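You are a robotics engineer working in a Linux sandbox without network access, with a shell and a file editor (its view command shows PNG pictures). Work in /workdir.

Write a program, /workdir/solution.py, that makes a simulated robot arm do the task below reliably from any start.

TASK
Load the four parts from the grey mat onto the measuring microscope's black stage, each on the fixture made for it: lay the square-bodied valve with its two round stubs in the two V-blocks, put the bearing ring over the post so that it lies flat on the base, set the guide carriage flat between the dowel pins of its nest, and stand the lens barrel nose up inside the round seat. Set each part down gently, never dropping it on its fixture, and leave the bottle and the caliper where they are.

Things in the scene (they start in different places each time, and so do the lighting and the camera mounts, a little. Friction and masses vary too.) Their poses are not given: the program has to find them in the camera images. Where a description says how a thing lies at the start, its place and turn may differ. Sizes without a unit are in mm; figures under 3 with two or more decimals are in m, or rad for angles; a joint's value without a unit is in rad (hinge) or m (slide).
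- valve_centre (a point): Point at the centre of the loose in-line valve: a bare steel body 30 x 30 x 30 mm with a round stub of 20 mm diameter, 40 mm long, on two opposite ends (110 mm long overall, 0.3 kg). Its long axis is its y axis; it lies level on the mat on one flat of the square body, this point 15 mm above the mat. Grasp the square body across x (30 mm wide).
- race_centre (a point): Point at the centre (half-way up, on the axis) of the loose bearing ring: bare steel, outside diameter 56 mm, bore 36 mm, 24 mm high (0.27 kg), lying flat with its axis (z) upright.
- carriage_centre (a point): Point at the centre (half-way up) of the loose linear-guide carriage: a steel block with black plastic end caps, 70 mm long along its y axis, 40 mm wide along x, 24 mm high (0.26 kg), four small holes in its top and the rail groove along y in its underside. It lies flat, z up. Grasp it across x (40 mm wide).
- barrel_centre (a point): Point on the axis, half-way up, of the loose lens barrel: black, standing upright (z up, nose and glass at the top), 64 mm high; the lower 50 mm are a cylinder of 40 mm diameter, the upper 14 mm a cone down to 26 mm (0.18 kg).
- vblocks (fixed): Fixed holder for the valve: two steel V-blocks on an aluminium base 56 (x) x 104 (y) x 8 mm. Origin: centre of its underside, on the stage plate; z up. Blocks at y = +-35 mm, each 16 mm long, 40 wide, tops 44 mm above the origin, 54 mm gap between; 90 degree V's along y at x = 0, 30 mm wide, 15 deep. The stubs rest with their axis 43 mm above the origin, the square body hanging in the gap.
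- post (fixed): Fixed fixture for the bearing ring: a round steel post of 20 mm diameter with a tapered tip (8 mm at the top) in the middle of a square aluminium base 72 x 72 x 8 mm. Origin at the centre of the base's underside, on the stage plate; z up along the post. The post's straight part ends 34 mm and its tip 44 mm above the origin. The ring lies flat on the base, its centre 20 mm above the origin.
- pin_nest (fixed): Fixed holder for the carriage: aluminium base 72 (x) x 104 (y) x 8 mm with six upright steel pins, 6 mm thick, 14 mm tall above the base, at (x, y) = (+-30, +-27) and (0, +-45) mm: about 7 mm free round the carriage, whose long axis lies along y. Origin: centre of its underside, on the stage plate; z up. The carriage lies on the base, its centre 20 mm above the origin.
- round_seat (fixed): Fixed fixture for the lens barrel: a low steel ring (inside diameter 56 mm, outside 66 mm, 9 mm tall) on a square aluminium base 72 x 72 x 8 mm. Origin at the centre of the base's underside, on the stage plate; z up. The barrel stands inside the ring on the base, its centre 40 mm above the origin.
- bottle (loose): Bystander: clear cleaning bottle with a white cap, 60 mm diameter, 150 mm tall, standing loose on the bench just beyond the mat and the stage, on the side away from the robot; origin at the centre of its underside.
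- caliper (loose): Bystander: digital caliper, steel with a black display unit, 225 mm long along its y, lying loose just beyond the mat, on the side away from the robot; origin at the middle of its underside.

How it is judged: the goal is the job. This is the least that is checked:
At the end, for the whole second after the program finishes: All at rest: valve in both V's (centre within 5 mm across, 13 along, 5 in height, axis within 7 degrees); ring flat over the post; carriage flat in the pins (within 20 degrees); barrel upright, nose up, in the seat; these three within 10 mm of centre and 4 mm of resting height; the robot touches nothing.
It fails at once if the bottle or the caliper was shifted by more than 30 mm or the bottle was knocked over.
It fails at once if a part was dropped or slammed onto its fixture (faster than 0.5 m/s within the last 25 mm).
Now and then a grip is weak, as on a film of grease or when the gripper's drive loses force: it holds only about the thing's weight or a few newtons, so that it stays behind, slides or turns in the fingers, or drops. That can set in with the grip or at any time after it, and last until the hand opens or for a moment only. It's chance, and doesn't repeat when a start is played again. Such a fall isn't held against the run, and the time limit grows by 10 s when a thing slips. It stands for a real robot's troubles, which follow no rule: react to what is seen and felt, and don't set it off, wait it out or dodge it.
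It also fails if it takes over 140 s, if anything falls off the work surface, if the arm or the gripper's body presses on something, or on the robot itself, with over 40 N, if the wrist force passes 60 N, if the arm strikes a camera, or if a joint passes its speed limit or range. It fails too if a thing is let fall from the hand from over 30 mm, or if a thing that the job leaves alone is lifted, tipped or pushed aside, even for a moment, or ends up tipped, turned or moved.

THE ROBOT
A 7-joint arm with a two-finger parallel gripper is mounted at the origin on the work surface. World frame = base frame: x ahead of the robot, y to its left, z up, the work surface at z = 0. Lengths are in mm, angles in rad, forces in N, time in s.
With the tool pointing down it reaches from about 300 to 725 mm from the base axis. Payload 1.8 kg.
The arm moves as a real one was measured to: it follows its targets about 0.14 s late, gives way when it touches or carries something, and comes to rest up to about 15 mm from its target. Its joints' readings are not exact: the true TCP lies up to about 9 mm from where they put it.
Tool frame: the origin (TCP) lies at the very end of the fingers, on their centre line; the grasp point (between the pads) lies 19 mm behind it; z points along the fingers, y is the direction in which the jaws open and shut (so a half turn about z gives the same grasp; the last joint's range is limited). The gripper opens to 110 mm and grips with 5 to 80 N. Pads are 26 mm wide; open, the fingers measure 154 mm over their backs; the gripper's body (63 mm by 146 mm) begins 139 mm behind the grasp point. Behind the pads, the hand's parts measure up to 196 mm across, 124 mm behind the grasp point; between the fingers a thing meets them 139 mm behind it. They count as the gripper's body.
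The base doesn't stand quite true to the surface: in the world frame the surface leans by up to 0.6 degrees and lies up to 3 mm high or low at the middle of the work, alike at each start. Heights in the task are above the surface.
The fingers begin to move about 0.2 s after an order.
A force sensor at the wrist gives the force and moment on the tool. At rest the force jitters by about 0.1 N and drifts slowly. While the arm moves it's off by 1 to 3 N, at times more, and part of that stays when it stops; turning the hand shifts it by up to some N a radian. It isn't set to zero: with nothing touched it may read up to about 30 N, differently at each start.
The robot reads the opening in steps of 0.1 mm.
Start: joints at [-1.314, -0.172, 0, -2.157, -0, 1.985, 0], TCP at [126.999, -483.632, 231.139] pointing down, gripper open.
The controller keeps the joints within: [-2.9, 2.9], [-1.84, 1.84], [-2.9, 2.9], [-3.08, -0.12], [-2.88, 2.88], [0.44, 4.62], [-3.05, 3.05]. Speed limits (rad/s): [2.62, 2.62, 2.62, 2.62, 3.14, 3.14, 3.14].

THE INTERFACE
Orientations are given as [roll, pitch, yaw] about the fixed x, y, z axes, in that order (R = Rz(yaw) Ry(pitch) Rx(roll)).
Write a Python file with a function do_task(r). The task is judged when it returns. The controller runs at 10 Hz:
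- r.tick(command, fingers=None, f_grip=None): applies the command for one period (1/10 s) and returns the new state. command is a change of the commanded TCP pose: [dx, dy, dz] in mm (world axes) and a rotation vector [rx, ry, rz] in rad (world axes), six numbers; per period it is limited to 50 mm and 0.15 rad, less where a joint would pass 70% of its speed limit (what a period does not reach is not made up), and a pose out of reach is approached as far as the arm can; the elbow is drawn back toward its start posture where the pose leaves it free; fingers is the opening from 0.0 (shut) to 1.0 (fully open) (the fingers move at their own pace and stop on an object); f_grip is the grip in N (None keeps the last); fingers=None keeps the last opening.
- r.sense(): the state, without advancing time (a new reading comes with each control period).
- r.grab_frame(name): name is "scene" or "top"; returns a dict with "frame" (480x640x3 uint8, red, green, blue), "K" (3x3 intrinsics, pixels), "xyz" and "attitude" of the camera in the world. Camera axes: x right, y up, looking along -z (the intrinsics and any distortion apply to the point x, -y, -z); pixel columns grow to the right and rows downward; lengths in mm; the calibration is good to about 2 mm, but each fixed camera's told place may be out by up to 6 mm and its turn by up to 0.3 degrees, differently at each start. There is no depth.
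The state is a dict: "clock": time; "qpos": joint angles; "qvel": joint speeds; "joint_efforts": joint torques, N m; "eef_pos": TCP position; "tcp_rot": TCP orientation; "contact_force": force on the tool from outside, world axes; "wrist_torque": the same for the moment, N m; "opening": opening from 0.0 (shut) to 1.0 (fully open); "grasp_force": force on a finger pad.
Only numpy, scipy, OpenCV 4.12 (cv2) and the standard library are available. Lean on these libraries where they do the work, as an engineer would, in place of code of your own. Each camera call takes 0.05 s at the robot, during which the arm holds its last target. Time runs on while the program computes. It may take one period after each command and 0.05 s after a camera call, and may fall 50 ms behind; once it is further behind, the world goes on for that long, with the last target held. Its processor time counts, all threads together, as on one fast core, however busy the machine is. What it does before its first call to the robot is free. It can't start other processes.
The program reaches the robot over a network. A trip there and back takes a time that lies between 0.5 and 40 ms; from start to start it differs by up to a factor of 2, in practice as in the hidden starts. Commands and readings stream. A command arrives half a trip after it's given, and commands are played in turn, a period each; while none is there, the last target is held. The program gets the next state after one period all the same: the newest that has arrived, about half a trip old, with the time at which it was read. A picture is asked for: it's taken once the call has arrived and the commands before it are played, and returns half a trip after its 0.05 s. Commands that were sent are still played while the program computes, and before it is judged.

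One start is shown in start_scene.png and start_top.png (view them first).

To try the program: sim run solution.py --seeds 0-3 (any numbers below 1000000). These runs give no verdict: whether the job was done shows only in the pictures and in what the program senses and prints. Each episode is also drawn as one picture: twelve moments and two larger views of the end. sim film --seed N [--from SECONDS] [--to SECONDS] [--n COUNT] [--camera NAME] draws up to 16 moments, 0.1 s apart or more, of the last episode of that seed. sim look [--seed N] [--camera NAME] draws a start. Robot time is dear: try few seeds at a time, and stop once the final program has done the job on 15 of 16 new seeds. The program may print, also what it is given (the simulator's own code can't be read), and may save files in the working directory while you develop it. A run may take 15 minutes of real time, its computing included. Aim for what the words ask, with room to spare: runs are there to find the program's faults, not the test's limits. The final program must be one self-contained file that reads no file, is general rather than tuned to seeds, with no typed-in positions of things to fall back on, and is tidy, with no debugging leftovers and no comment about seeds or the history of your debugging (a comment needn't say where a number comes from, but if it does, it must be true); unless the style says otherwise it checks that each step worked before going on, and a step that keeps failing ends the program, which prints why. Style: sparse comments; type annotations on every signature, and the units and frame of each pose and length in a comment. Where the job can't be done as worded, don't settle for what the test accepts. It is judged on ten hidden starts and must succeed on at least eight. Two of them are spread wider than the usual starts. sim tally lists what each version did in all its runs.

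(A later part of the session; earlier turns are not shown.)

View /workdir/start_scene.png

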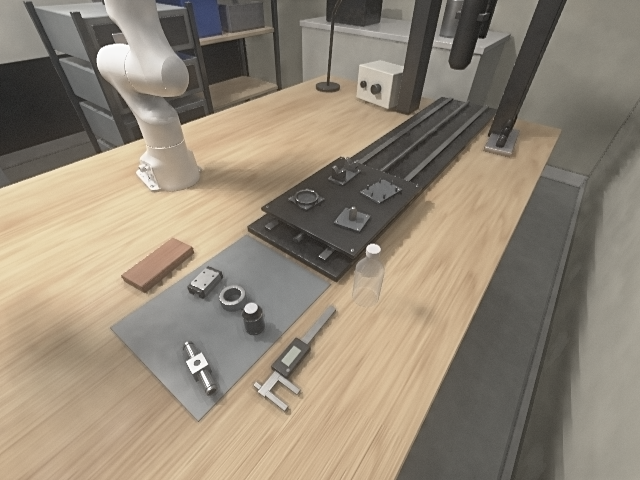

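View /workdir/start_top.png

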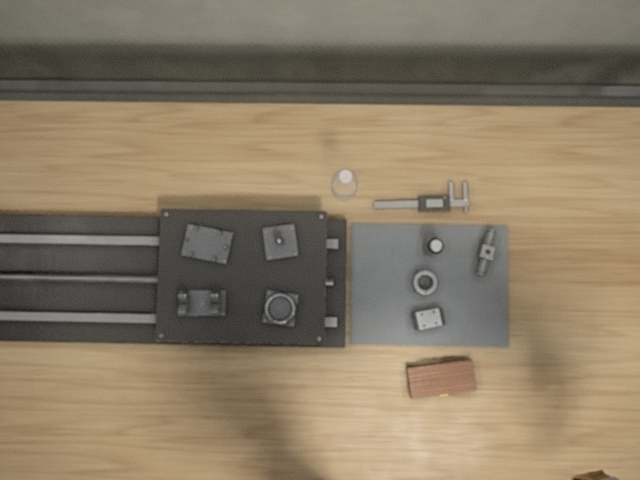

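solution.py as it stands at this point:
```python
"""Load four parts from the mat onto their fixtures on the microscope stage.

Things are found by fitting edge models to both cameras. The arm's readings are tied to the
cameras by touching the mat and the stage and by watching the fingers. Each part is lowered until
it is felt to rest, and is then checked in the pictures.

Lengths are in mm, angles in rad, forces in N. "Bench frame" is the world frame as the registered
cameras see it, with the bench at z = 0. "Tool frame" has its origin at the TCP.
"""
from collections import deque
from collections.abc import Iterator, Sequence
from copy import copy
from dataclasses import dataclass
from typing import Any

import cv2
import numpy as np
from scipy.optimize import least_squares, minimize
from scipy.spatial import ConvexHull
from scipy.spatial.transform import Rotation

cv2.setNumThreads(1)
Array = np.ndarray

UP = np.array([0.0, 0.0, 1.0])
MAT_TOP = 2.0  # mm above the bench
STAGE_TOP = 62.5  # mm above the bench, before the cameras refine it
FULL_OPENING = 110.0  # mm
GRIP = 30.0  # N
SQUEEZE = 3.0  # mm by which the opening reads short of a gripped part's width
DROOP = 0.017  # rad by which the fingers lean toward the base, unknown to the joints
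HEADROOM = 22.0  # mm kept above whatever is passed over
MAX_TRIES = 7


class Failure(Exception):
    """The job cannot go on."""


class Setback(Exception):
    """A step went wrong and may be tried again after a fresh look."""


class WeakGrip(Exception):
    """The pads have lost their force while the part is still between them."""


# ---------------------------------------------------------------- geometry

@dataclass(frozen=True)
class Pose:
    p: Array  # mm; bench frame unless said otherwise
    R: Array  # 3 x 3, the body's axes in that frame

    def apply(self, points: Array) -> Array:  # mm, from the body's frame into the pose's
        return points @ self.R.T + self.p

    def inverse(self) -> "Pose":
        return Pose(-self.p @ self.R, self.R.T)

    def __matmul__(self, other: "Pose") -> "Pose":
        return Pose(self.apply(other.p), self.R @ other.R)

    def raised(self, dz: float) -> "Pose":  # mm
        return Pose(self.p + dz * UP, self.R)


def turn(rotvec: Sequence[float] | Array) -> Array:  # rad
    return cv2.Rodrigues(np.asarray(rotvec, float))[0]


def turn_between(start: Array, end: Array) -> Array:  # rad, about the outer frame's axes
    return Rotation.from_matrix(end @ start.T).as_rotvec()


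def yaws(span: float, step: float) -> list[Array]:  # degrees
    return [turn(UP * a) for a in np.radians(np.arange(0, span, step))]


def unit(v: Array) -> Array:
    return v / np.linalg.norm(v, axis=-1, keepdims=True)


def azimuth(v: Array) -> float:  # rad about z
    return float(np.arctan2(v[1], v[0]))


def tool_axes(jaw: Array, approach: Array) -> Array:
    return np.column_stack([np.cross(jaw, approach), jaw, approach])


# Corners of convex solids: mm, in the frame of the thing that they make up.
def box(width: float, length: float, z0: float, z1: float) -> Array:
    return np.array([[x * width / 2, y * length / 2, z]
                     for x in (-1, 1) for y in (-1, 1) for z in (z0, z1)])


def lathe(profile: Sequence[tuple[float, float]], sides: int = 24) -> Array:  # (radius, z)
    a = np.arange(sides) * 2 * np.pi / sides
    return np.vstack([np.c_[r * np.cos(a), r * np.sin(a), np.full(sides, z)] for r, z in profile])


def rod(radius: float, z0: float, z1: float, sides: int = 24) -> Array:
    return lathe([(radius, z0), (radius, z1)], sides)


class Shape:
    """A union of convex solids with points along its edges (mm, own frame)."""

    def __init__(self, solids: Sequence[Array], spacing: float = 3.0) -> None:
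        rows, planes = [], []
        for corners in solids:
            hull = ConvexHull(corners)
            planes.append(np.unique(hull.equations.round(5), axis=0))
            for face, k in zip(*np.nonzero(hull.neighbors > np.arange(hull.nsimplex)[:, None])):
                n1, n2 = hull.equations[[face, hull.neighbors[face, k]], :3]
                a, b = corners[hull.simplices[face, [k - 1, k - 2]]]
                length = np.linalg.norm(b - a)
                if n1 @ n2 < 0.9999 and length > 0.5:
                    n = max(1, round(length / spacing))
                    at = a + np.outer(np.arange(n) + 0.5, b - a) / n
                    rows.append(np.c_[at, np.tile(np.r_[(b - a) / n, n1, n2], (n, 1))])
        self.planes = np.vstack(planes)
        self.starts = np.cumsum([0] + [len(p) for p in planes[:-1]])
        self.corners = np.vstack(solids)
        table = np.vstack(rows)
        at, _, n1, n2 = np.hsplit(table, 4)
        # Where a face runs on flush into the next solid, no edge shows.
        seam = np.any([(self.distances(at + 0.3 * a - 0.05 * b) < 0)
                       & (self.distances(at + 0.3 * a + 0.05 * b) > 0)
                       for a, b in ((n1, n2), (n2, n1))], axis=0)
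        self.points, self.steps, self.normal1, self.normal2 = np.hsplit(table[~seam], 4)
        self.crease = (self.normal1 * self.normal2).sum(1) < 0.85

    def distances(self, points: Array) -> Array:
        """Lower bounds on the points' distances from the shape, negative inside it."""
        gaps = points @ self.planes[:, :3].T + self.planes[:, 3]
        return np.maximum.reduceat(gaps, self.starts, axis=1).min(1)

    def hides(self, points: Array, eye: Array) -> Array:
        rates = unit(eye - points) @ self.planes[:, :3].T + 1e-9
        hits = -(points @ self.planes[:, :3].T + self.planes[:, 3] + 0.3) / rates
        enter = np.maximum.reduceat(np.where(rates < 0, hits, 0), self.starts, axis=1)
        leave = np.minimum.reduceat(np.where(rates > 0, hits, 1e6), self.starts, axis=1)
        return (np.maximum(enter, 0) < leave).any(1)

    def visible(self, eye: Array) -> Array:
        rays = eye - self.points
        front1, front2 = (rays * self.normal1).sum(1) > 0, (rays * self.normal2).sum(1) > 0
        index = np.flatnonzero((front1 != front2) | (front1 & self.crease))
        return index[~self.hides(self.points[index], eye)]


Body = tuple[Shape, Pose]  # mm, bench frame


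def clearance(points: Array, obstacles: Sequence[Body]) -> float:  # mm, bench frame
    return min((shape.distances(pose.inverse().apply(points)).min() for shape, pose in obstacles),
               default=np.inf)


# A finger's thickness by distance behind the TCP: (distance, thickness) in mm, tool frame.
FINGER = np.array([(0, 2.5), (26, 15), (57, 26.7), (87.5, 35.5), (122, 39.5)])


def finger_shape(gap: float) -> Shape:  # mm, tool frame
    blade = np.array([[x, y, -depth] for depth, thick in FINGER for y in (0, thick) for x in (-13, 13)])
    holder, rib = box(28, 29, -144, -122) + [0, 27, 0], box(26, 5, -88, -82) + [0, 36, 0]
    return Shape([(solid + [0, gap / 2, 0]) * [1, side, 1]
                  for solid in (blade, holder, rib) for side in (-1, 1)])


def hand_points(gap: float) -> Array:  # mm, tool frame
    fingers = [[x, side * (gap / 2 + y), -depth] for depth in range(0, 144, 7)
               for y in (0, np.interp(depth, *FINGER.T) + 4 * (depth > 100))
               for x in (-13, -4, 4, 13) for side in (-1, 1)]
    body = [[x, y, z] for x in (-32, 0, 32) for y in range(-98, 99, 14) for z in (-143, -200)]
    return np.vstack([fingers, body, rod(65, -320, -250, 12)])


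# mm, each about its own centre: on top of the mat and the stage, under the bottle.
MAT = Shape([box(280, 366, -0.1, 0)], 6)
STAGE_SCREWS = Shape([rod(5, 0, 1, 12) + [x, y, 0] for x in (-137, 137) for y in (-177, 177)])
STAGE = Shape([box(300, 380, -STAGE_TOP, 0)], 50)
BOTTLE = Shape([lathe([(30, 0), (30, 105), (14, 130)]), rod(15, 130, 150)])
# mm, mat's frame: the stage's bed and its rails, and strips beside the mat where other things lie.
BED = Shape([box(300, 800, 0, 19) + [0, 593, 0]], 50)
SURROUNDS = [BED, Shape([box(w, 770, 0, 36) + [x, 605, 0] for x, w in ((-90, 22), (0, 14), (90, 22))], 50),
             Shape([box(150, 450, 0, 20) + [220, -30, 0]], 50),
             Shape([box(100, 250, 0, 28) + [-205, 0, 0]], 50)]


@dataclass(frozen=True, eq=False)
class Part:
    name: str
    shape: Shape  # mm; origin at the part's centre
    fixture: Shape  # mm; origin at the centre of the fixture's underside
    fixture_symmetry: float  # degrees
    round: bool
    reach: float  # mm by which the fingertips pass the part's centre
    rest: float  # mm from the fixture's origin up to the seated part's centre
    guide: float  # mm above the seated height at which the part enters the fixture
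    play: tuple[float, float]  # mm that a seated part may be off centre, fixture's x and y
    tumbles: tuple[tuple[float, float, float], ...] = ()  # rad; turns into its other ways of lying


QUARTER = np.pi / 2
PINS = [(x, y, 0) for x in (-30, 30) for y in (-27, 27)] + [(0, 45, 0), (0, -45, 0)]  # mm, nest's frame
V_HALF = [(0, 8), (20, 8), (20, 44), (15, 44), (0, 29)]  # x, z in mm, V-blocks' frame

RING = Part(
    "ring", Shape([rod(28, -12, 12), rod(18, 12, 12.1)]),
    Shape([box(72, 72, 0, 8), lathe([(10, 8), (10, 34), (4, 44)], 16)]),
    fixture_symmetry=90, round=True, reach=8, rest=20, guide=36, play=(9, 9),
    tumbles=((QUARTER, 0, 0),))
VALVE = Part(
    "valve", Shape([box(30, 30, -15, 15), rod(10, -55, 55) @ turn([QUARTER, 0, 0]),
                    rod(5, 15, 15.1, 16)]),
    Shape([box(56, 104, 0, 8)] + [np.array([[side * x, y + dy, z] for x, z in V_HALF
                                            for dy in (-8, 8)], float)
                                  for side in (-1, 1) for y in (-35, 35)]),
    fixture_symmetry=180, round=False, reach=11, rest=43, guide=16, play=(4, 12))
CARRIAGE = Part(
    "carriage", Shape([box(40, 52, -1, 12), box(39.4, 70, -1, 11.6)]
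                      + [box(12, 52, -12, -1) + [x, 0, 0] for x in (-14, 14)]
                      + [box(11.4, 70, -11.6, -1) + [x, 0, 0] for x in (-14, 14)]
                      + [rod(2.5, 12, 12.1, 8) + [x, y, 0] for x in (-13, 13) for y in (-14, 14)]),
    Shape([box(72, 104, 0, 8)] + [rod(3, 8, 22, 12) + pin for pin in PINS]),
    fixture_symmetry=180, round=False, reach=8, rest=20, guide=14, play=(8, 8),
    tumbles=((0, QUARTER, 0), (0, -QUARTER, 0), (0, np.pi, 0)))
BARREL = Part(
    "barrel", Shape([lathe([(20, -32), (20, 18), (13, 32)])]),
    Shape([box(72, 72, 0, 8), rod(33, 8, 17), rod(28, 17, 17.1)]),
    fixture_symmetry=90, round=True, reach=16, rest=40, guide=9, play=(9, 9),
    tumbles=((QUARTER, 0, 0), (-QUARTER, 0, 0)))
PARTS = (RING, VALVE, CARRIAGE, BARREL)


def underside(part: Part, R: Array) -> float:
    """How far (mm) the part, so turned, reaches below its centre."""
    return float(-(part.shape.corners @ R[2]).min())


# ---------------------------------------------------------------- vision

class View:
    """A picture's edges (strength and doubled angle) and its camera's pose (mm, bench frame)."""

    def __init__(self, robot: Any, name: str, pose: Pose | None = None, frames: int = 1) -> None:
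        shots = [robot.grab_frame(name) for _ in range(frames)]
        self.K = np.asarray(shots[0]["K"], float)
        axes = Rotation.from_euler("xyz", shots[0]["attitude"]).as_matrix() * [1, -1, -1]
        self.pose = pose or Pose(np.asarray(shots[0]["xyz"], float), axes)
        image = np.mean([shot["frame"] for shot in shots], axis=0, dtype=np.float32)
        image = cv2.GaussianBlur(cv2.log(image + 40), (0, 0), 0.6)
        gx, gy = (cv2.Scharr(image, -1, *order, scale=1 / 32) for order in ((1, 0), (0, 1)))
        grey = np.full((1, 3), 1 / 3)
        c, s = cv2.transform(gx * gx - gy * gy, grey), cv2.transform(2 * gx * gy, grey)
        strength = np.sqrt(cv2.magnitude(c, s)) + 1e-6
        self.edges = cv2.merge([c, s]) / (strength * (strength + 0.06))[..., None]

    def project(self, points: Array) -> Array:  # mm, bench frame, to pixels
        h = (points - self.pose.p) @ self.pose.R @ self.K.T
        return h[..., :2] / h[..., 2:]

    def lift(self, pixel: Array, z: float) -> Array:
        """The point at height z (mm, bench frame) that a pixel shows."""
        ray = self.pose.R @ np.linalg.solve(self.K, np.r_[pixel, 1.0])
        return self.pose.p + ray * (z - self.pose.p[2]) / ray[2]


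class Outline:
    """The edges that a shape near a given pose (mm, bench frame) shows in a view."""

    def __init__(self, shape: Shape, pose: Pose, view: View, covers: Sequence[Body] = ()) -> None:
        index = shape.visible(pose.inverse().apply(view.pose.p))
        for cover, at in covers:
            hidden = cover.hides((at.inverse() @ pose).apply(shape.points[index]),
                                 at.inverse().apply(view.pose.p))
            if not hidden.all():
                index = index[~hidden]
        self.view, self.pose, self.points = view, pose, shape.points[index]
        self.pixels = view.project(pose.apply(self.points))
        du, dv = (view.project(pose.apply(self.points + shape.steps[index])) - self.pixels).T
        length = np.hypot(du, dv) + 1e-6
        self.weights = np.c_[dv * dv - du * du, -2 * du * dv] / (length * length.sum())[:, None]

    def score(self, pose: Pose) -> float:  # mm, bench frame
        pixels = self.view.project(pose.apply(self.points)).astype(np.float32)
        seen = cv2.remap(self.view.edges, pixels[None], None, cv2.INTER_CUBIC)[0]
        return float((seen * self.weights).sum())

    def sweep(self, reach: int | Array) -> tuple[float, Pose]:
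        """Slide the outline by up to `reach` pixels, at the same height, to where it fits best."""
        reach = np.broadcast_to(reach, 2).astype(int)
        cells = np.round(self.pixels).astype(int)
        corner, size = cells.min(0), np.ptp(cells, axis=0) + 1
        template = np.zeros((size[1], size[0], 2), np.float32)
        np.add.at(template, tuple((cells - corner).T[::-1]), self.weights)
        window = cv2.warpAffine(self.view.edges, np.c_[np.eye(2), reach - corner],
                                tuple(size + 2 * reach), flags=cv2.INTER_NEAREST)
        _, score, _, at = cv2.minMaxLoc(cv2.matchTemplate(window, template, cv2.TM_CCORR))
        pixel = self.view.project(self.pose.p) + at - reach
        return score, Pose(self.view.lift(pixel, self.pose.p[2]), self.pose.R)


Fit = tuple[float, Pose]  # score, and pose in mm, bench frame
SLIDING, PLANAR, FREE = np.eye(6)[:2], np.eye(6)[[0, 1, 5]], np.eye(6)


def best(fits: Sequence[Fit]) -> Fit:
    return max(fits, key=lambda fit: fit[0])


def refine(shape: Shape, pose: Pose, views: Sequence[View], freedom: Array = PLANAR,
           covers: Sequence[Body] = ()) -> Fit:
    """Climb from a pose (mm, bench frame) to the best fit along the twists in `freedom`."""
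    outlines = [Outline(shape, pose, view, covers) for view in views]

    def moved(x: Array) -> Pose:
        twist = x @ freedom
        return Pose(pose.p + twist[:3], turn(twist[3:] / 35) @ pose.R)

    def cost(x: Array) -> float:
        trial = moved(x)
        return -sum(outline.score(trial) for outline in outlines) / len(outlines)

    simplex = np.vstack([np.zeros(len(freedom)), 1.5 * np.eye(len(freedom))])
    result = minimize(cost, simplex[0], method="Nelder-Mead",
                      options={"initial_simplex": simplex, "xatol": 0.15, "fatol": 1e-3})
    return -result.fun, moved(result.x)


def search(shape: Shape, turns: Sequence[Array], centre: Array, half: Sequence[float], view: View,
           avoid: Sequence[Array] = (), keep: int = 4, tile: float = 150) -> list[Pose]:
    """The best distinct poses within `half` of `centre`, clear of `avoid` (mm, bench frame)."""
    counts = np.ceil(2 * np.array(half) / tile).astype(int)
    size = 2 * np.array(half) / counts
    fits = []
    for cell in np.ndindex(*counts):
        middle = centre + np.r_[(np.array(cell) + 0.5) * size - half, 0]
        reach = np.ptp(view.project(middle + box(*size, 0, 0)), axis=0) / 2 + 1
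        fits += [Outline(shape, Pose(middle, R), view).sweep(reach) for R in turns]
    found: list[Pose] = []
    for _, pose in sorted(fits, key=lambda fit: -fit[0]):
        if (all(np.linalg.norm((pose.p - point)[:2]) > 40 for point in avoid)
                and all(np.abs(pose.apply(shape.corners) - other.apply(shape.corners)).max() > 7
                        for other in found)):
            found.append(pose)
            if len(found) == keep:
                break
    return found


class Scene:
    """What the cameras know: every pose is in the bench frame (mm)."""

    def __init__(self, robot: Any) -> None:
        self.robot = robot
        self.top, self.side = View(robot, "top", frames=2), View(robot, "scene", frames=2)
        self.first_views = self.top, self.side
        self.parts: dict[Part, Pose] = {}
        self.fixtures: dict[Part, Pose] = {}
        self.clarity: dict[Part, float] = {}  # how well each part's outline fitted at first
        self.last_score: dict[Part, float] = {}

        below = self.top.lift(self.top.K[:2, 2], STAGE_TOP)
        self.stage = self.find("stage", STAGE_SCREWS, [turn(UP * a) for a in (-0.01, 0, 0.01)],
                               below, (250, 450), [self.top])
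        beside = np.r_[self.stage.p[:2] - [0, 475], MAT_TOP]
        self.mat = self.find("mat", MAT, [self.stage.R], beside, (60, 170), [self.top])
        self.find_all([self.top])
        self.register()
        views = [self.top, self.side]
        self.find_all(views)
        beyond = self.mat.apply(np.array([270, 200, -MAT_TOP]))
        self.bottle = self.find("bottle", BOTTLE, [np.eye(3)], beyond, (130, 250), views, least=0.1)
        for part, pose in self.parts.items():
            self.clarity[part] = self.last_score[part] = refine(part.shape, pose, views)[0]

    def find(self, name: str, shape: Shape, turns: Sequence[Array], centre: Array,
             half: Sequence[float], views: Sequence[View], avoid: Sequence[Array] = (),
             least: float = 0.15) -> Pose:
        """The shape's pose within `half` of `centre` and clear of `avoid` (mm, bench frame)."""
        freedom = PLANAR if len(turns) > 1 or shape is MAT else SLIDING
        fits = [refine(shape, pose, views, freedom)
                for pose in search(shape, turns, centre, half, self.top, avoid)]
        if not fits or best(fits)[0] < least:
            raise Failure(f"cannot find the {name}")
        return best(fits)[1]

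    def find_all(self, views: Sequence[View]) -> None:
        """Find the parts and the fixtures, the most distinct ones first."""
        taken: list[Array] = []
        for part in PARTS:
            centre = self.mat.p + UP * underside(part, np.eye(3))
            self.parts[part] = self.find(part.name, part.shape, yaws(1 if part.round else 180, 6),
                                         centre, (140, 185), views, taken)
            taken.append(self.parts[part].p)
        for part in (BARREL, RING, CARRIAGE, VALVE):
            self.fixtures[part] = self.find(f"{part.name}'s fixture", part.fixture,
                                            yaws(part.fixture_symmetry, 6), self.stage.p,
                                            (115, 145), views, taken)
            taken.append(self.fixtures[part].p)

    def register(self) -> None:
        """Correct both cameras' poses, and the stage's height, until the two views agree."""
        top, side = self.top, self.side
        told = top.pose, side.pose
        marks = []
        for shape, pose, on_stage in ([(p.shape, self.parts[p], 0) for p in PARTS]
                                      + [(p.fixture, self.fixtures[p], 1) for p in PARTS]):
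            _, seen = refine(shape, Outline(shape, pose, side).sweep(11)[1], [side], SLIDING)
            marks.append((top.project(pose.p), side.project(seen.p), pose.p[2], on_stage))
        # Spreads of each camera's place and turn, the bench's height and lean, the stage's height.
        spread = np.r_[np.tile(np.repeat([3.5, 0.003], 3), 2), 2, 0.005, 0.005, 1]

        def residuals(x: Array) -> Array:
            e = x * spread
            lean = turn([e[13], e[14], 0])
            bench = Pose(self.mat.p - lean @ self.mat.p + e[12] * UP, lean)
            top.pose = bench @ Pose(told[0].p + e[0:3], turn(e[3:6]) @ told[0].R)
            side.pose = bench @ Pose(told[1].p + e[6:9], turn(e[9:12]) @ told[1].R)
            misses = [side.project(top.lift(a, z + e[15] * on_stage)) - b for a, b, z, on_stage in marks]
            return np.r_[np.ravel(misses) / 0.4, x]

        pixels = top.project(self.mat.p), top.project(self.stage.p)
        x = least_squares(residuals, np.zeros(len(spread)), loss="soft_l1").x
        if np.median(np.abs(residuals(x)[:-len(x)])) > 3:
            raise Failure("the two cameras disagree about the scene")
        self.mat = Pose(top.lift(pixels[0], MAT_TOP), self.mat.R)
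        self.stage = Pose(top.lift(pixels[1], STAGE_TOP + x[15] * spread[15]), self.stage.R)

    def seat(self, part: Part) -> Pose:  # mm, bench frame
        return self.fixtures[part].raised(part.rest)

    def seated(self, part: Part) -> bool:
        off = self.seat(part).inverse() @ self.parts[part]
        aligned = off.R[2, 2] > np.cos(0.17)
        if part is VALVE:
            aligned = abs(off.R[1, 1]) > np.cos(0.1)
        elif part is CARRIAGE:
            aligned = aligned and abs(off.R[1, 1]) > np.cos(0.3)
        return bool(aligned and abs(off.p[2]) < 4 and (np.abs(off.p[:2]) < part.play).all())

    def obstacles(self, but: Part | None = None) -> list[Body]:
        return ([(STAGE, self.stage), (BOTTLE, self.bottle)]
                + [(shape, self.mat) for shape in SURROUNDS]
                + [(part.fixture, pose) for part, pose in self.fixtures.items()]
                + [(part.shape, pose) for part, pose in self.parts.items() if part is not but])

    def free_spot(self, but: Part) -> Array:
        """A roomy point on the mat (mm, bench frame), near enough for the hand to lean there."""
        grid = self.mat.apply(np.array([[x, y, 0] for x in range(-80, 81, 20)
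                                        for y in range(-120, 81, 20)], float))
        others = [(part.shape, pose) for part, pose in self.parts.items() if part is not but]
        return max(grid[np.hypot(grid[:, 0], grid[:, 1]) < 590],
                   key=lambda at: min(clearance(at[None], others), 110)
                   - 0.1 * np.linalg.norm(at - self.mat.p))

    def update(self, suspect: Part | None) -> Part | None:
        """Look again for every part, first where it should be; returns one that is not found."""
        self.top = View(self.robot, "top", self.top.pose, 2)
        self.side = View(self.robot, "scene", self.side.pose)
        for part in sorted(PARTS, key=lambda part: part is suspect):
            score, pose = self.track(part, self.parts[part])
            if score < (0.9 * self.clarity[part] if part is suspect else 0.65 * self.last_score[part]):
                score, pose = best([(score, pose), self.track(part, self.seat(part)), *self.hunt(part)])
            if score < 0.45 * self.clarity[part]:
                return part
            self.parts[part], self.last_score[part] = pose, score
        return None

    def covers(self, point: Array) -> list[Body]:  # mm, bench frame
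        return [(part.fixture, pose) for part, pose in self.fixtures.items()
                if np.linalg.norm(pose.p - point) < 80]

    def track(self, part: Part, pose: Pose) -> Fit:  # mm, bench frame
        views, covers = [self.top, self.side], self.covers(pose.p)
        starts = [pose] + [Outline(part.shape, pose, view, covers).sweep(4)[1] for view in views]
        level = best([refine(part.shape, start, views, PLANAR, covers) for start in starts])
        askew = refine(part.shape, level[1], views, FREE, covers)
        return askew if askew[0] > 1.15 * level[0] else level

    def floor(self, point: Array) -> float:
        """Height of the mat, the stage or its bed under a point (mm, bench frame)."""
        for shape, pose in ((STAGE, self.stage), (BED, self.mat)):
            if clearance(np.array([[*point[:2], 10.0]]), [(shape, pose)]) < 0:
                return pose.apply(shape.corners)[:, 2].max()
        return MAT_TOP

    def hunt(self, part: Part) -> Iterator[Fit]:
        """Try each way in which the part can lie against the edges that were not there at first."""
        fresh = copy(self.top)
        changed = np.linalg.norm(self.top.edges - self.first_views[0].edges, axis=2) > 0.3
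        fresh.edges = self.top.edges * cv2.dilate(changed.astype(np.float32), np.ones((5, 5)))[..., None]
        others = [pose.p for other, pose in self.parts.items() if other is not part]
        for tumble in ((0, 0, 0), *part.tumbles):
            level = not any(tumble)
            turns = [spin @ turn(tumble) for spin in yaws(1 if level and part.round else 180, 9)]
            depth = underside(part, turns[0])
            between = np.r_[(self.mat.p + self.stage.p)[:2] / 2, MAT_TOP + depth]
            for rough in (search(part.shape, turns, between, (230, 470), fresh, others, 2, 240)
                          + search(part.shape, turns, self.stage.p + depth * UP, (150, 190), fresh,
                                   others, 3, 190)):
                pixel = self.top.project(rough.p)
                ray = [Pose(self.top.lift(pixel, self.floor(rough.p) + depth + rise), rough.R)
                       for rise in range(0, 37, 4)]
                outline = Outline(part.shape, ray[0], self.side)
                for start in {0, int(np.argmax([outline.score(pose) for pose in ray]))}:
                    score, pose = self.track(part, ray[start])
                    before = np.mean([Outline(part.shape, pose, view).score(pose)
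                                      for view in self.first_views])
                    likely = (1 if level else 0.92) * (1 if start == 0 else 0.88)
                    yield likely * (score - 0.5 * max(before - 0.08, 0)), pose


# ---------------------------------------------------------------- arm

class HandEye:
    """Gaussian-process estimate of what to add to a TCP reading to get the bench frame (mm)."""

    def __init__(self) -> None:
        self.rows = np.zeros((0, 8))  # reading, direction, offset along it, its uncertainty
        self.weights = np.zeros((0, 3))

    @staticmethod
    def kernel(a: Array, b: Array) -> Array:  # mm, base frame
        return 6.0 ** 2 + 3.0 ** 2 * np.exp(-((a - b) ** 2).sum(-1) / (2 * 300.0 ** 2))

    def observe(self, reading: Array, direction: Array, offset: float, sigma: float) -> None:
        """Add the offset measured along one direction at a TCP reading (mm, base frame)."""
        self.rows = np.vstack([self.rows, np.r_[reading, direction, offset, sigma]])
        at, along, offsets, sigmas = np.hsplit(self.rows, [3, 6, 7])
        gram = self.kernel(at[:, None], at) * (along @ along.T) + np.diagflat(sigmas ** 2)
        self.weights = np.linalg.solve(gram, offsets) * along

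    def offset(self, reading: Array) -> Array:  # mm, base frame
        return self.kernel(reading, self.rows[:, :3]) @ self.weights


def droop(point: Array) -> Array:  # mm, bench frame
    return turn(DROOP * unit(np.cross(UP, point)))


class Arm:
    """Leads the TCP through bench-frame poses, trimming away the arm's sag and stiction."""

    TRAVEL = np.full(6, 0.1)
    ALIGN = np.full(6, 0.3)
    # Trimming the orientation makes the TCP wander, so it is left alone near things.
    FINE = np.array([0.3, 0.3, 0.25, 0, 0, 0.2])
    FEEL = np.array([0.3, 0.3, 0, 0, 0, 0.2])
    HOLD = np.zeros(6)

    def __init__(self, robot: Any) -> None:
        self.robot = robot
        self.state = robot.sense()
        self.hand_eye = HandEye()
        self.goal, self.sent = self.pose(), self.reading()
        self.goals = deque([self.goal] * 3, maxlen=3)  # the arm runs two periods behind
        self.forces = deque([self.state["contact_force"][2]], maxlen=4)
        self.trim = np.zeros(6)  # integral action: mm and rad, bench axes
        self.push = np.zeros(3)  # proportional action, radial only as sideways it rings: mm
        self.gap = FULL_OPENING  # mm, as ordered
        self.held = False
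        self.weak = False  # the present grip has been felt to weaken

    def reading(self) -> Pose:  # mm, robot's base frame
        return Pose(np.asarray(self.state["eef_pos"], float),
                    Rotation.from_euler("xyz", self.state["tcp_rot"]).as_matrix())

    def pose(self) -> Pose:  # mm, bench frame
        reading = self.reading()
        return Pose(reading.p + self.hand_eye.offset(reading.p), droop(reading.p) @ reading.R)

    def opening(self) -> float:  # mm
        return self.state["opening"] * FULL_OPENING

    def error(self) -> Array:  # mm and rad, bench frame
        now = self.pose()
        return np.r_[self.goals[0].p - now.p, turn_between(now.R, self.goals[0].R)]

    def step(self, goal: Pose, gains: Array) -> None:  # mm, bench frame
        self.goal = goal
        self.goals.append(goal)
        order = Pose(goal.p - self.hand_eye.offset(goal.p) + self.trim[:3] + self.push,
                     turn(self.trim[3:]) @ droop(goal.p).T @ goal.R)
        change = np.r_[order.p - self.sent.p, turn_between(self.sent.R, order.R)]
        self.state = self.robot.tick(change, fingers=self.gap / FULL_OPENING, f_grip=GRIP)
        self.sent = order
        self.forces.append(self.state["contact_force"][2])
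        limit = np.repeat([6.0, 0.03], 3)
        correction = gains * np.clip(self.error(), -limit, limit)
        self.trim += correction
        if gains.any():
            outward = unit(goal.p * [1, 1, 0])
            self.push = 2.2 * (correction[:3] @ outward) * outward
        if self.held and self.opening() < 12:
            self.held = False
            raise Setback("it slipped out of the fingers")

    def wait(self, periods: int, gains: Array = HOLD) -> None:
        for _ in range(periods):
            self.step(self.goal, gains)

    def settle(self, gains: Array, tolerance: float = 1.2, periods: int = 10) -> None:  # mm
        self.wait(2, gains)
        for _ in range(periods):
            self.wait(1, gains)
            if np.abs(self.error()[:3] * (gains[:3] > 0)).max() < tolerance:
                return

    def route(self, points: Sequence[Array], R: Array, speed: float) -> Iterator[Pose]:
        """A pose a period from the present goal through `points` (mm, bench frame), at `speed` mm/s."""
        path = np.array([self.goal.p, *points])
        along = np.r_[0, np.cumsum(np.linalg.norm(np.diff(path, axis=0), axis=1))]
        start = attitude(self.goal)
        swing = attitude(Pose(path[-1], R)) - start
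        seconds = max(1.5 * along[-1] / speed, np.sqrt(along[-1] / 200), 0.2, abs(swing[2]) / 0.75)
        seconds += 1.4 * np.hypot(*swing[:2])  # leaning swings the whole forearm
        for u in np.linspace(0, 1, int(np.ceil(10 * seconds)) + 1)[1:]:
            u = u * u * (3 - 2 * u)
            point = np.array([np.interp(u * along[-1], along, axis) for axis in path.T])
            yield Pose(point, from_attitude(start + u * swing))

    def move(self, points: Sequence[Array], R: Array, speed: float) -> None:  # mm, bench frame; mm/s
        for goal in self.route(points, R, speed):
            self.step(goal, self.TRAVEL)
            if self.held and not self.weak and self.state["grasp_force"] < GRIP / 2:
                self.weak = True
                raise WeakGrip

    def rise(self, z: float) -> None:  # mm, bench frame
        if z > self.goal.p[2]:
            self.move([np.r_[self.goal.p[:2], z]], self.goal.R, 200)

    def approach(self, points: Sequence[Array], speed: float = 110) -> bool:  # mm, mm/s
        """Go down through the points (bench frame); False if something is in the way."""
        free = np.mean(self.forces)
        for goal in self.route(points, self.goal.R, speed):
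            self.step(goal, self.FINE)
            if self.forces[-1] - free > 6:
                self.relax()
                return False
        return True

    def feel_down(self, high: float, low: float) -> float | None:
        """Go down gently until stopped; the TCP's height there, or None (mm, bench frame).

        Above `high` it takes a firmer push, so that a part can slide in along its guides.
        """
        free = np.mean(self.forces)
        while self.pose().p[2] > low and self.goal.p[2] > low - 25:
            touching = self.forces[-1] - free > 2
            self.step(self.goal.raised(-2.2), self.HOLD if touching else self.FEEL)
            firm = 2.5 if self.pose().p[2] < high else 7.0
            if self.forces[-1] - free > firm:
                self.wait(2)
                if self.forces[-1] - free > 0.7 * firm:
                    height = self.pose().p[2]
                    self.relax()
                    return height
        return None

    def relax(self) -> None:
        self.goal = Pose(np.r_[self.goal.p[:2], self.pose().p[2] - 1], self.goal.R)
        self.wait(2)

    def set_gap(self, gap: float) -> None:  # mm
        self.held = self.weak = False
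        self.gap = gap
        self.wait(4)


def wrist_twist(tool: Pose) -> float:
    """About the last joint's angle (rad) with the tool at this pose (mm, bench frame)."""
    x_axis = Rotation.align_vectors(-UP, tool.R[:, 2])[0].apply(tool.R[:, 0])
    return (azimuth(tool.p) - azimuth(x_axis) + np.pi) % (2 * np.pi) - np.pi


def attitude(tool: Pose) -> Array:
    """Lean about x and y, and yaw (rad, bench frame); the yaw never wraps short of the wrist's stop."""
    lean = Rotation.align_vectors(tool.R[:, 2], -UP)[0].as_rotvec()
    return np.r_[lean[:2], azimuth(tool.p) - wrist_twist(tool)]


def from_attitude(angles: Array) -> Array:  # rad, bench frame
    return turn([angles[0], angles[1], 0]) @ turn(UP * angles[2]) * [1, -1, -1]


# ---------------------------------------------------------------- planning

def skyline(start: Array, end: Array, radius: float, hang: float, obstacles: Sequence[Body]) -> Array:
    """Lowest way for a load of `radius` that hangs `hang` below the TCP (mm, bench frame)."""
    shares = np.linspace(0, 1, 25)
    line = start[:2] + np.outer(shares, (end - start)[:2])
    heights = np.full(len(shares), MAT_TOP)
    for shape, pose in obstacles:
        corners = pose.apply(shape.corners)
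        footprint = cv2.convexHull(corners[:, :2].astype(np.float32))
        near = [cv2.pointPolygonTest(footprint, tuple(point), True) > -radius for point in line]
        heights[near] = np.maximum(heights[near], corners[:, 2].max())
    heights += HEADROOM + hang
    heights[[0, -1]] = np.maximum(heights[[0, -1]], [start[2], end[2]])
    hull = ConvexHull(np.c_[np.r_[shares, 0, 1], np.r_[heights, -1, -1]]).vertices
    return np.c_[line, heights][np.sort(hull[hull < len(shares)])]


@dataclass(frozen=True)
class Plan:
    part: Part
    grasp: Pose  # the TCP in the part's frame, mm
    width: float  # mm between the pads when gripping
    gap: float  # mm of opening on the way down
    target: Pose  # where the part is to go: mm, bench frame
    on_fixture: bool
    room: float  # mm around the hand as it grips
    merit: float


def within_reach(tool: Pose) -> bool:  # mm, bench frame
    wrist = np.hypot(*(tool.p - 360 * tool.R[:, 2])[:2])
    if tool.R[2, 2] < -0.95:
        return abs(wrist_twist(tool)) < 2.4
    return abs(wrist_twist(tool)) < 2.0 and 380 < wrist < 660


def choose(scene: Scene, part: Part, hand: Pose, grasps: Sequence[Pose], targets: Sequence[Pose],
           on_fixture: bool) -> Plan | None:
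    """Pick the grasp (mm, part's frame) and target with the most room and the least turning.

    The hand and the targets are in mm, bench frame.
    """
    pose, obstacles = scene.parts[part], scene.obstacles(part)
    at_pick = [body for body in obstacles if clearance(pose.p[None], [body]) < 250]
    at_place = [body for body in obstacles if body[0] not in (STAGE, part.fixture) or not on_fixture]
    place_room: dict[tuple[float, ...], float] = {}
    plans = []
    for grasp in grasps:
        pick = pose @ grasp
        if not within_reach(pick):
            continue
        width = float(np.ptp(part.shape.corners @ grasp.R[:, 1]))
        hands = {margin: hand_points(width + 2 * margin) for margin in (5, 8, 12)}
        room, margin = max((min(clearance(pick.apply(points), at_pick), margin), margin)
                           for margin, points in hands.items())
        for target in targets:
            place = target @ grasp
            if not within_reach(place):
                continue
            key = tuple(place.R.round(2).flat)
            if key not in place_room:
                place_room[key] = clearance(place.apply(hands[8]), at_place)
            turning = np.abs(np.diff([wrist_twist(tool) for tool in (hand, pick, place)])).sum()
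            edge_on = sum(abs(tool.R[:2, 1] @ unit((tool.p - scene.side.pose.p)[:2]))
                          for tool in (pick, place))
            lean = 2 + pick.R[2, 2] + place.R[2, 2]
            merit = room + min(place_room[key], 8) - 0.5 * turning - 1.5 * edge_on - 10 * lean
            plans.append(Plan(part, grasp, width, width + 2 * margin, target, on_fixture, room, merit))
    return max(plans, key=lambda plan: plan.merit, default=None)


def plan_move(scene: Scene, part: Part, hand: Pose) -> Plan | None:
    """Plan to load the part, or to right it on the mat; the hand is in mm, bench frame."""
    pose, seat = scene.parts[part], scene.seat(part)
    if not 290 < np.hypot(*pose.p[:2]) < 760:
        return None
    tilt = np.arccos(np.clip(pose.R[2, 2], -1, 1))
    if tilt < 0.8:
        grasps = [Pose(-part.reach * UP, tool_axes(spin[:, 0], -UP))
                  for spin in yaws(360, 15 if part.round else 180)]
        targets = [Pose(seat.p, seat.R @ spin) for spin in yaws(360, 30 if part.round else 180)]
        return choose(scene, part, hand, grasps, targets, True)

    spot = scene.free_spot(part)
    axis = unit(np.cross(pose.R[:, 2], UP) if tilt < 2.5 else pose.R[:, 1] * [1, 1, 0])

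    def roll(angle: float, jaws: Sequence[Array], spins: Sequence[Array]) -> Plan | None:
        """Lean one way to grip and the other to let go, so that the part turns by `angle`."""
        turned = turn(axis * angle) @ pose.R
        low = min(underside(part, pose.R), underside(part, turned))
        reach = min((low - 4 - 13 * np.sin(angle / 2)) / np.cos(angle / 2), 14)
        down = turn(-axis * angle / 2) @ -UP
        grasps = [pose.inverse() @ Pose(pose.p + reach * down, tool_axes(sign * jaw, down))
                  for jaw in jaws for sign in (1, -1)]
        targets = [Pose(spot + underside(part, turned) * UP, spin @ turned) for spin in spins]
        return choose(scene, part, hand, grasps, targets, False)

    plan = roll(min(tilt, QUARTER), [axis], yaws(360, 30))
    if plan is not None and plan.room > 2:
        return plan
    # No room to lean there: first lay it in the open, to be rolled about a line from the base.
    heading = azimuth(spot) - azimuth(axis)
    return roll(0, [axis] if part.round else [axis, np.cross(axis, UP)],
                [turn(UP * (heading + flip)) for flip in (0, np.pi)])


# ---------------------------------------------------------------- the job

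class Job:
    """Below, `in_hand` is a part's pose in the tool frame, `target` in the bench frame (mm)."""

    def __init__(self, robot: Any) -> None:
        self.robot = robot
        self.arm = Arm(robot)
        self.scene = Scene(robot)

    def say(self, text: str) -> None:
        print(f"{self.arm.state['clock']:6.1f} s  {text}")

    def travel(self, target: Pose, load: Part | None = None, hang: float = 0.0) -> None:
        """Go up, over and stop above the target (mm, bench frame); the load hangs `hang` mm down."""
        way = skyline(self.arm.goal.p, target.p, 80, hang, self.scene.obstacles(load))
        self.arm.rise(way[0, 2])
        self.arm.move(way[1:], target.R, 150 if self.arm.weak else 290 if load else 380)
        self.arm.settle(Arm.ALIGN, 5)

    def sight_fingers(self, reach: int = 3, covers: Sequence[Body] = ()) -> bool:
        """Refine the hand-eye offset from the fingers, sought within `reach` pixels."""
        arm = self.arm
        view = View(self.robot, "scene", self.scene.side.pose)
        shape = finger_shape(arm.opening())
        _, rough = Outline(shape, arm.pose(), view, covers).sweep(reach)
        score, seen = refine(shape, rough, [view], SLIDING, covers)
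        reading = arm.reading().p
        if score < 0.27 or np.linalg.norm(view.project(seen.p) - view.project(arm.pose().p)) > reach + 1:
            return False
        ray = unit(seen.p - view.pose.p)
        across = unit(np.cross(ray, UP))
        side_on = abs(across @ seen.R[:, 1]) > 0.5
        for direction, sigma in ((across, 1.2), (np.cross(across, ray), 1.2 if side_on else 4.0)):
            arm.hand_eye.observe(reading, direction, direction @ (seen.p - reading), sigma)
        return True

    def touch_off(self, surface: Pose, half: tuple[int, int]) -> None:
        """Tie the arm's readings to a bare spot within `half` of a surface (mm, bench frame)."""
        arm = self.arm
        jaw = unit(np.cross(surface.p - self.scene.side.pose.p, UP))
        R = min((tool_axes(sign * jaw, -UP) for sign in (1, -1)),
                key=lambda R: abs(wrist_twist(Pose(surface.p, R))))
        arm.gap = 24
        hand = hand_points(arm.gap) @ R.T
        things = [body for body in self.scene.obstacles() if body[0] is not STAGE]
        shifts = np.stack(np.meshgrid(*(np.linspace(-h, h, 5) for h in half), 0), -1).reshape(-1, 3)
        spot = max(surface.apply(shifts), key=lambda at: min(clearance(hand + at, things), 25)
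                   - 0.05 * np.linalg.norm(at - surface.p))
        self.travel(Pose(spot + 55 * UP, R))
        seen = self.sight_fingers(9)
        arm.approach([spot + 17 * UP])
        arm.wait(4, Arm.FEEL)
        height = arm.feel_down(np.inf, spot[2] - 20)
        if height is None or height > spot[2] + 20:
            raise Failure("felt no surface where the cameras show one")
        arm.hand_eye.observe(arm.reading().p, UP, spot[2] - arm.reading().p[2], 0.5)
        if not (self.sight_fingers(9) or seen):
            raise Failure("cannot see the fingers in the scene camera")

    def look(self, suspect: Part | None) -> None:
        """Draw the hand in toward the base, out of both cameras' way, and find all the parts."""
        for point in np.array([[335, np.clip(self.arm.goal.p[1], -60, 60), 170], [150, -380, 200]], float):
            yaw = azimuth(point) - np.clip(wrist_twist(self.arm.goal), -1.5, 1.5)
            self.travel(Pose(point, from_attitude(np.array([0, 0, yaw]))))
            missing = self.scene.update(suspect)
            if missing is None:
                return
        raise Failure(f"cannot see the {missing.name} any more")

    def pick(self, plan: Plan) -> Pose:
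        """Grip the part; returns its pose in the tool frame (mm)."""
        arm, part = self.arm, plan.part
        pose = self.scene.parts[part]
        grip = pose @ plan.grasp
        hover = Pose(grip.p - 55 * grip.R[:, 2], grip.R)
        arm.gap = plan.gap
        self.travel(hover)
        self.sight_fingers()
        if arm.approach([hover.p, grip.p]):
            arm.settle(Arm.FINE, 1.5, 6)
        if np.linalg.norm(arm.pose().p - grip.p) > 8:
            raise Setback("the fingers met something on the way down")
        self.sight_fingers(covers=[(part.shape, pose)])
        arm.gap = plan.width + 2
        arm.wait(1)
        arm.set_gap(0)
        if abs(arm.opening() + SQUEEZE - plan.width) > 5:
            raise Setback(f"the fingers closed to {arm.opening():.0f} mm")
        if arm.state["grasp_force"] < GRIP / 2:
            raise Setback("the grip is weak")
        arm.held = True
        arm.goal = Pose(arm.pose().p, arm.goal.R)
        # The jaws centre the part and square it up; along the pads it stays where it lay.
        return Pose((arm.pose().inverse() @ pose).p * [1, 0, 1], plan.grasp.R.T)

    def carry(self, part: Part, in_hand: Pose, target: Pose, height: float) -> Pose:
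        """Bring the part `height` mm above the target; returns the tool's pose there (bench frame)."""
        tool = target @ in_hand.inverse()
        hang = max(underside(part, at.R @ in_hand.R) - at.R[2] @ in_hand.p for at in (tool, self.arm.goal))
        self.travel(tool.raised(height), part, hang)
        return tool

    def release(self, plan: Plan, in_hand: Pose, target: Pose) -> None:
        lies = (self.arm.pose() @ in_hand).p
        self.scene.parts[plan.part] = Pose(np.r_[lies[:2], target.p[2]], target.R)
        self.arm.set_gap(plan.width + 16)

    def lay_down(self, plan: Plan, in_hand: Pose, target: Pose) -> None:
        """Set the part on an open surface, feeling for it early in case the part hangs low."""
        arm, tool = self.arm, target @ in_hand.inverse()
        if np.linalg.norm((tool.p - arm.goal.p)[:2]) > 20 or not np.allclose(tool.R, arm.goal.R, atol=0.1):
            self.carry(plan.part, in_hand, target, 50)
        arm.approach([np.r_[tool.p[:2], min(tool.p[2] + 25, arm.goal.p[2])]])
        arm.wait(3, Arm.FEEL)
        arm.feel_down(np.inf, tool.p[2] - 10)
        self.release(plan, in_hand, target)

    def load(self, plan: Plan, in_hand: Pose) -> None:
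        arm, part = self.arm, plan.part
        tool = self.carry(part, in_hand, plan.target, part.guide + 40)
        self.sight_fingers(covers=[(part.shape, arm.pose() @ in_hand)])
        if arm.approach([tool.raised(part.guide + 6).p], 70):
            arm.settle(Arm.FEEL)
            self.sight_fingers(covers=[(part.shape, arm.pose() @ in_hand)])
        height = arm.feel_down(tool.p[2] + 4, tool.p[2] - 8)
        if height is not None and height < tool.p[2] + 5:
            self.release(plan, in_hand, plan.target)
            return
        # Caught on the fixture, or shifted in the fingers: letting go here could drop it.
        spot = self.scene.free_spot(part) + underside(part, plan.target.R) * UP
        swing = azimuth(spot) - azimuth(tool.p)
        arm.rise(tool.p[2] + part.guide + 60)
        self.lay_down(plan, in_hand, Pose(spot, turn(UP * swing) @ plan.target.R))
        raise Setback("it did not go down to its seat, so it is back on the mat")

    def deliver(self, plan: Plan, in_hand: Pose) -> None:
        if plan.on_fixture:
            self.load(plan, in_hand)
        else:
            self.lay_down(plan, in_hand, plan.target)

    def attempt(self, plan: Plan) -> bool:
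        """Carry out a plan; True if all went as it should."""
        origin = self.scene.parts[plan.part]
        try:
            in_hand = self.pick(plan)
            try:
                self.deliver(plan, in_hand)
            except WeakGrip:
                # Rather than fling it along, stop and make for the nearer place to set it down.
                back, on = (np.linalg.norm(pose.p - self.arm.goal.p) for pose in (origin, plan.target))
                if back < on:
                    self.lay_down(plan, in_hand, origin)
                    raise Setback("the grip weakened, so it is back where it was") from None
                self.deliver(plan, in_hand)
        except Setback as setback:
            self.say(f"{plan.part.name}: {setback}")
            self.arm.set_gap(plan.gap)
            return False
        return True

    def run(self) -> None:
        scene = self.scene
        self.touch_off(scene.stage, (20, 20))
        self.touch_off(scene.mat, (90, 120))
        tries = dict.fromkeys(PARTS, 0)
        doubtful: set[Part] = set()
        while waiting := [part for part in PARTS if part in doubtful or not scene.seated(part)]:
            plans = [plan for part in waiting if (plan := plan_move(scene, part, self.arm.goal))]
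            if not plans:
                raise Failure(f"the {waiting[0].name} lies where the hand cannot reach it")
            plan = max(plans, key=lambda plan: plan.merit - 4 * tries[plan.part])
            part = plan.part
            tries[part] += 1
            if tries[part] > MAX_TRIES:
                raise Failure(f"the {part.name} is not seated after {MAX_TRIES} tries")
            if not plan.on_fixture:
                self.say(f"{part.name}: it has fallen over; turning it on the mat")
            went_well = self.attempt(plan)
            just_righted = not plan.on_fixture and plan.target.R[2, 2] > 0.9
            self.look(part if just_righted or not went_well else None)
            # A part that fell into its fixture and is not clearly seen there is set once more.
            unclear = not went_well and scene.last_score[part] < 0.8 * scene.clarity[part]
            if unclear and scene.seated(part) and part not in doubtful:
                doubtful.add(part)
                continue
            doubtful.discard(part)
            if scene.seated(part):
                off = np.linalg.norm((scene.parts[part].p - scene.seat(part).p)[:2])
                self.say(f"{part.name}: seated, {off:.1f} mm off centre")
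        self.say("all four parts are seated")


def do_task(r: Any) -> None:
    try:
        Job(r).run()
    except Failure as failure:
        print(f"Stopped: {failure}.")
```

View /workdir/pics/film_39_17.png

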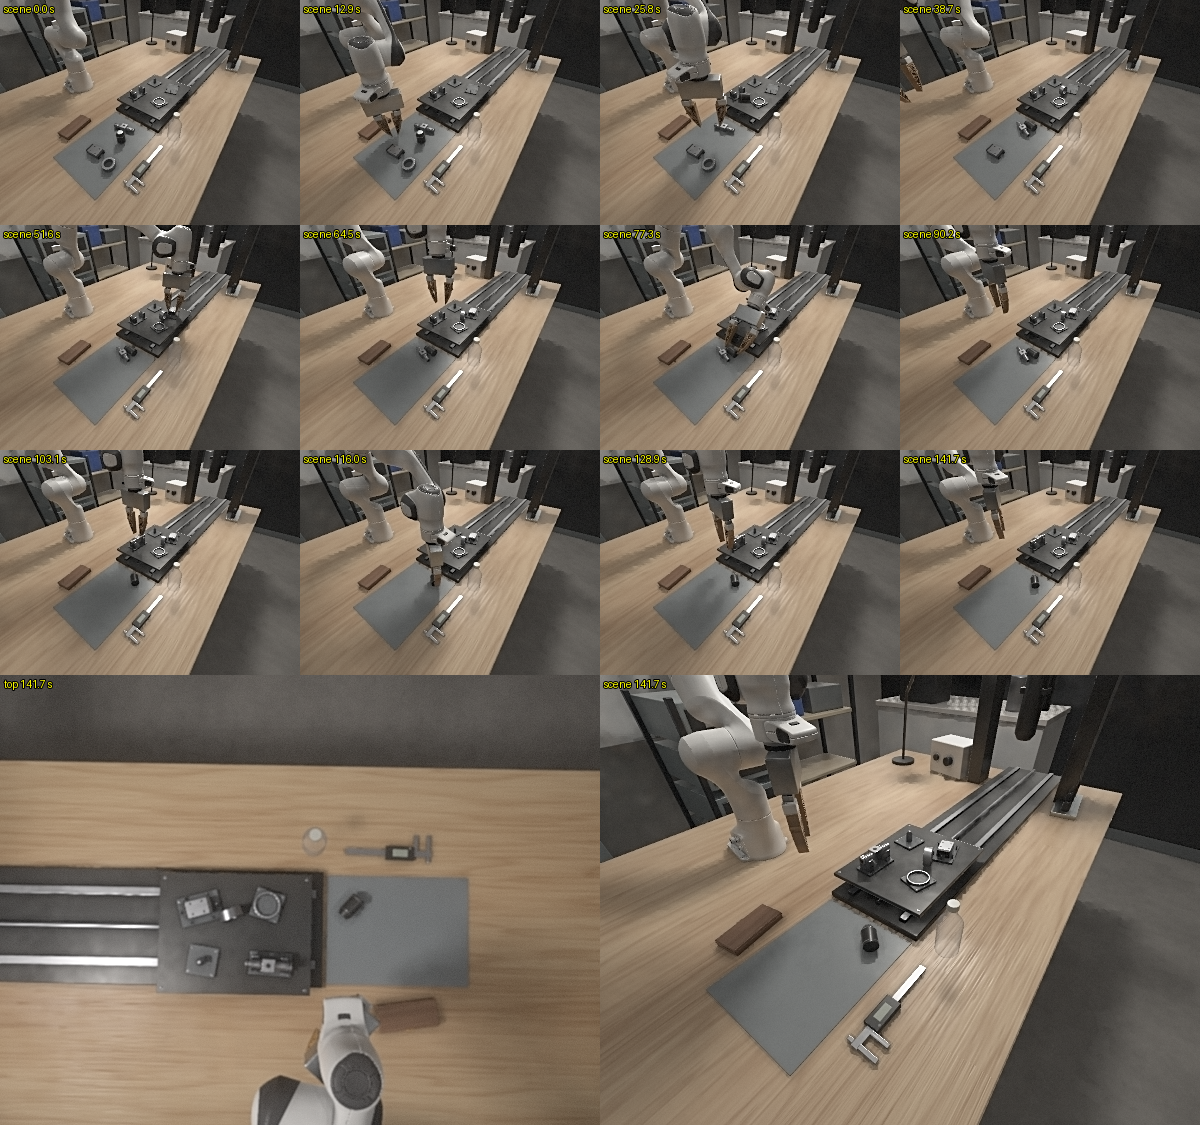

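```bash
cd /workdir && cp solution.py dev/solution_v39.py && python - <<'E'
s=open('solution.py').read()
s=s.replace('''        self.last_score: dict[Part, float] = {}

''','''        self.last_score: dict[Part, float] = {}
        self.misses: list[tuple[Part, Array]] = []  # where the fingers did not feel the part they sought

''')
s=s.replace('''                score, pose = best([(score, pose), self.track(part, self.seat(part)), *self.hunt(part)])
''','''                fits = [(score, pose), self.track(part, self.seat(part)), *self.hunt(part)]
                score, pose = max(fits, key=lambda fit: fit[0] * self.trust(part, fit[1].p))
''')
s=s.replace('''    def covers(self, point''','''    def trust(self, part: Part, point: Array) -> float:  # mm, bench frame
        return 0.75 ** sum(sought is part and np.linalg.norm(at - point) < 15 for sought, at in self.misses)

    def covers(self, point''')
s=s.replace('''        others = [pose.p for other, pose in self.parts.items() if other is not part]
        for tumble''','''        others = [pose.p for other, pose in self.parts.items() if other is not part
                  and (self.seated(other) or self.last_score[other] > 0.7 * self.clarity[other])]
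        for tumble''')
s=s.replace('''> 5:
            raise Setback(f"the fingers closed''','''> 5:
            self.scene.misses.append((part, pose.p))
            raise Setback(f"the fingers closed''')
open('solution.py','w').write(s)
E
diff dev/solution_v39.py solution.py; cat dev/t13.py; ls -la logs | tail -12; sim tally | tail -30
```

```text
365a366
>         self.misses: list[tuple[Part, Array]] = []  # where the fingers did not feel the part they sought
468c469,470
<                 score, pose = best([(score, pose), self.track(part, self.seat(part)), *self.hunt(part)])
---
>                 fits = [(score, pose), self.track(part, self.seat(part)), *self.hunt(part)]
>                 score, pose = max(fits, key=lambda fit: fit[0] * self.trust(part, fit[1].p))
473a476,478
>     def trust(self, part: Part, point: Array) -> float:  # mm, bench frame
>         return 0.75 ** sum(sought is part and np.linalg.norm(at - point) < 15 for sought, at in self.misses)
> 
497c502,503
<         others = [pose.p for other, pose in self.parts.items() if other is not part]
---
>         others = [pose.p for other, pose in self.parts.items() if other is not part
>                   and (self.seated(other) or self.last_score[other] > 0.7 * self.clarity[other])]
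886a893
>             self.scene.misses.append((part, pose.p))
from an import *
for name in sys.argv[1:]:
    log,fr,sc=load(name); first=dict(sc.parts); v0=sc.top,sc.side
    sc.parts={p:Pose(*fr[-1][3]['parts'][p.name]) for p in PARTS}
    sc.robot=Q([l[2] for l in fr[-3:]]); sc.update(None)
    for stage in (1,0):
        if not stage: sc.first_views=sc.top,sc.side; sc.top,sc.side=v0; sc.parts=first
        for p in PARTS:
            t=time.process_time(); h=sorted(sc.hunt(p),key=lambda f:-f[0]); t=time.process_time()-t
            ok=lambda q: np.linalg.norm(q.p-sc.parts[p].p)<4 and q.R[2,2]>.95
            good=[s for s,q in h if ok(q)]+[0]; bad=[(s,q) for s,q in h if not ok(q)]
            print(name,stage,p.name,f'{t:.1f}s good {good[0]/sc.clarity[p]:.2f} bad {bad[0][0]/sc.clarity[p]:.2f}',bad[0][1].p-sc.parts[p].p,bad[0][1].R[2], '' if ok(h[0][1]) else 'WRONG')
-rw-r--r-- 1 agent agent 33660973 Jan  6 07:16 50470_0.pkl
-rw-r--r-- 1 agent agent 57092456 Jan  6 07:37 50525_0.pkl
-rw-r--r-- 1 agent agent 33687594 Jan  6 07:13 50576_0.pkl
-rw-r--r-- 1 agent agent 33653379 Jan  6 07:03 51196_0.pkl
-rw-r--r-- 1 agent agent 54435206 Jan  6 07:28 51397_0.pkl
-rw-r--r-- 1 agent agent 33689400 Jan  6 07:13 51878_0.pkl
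-rw-r--r-- 1 agent agent 30041087 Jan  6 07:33 52552_0.pkl
-rw-r--r-- 1 agent agent 33675855 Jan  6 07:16 52633_0.pkl
-rw-r--r-- 1 agent agent 57301425 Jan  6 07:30 52861_0.pkl
-rw-r--r-- 1 agent agent 47659475 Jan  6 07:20 53111_0.pkl
-rw-r--r-- 1 agent agent 33663626 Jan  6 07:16 53150_0.pkl
-rw-r--r-- 1 agent agent 67108864 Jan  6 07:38 53241_0.pkl
version 1, dev/grab.py: 2 runs, on seeds 0-1; peak wrist force 0 N, highest fall 0 mm, largest shift of a thing to be left alone 0 mm
version 2, dev/grab.py: 16 runs, on seeds 2-17; peak wrist force 0 N, highest fall 0 mm, largest shift of a thing to be left alone 0 mm
version 3, dev/exp1.py: 1 runs, on seeds 0; peak wrist force 1 N, highest fall 0 mm, largest shift of a thing to be left alone 0 mm
version 4, dev/exp2.py: 2 runs, on seeds 0-1; peak wrist force 10 N, highest fall 0 mm, largest shift of a thing to be left alone 0 mm
version 5, dev/run.py: 2 runs, on seeds 0-1; peak wrist force 8 N, highest fall 9 mm, largest shift of a thing to be left alone 0 mm
version 6, dev/run.py: 4 runs, on seeds 2-5; peak wrist force 8 N, highest fall 0 mm, largest shift of a thing to be left alone 0 mm
version 7, dev/run.py: 4 runs, on seeds 6-9; peak wrist force 9 N, highest fall 0 mm, largest shift of a thing to be left alone 0 mm
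version 8, dev/run.py: 2 runs, on seeds 10-11; peak wrist force 16 N, highest fall 66 mm, largest shift of a thing to be left alone 0 mm
version 9, dev/run.py: 1 runs, on seeds 12; peak wrist force 9 N, highest fall 0 mm, largest shift of a thing to be left alone 0 mm
version 10, dev/run2.py: 1 runs, on seeds 13; peak wrist force 16 N, highest fall 0 mm, largest shift of a thing to be left alone 0 mm
version 11, dev/run2.py: 1 runs, on seeds 14; peak wrist force 10 N, highest fall 0 mm, largest shift of a thing to be left alone 0 mm
version 12, dev/run.py: 3 runs, on seeds 15-17; peak wrist force 10 N, highest fall 54 mm, largest shift of a thing to be left alone 0 mm
The program as it stands hasn't run.
```

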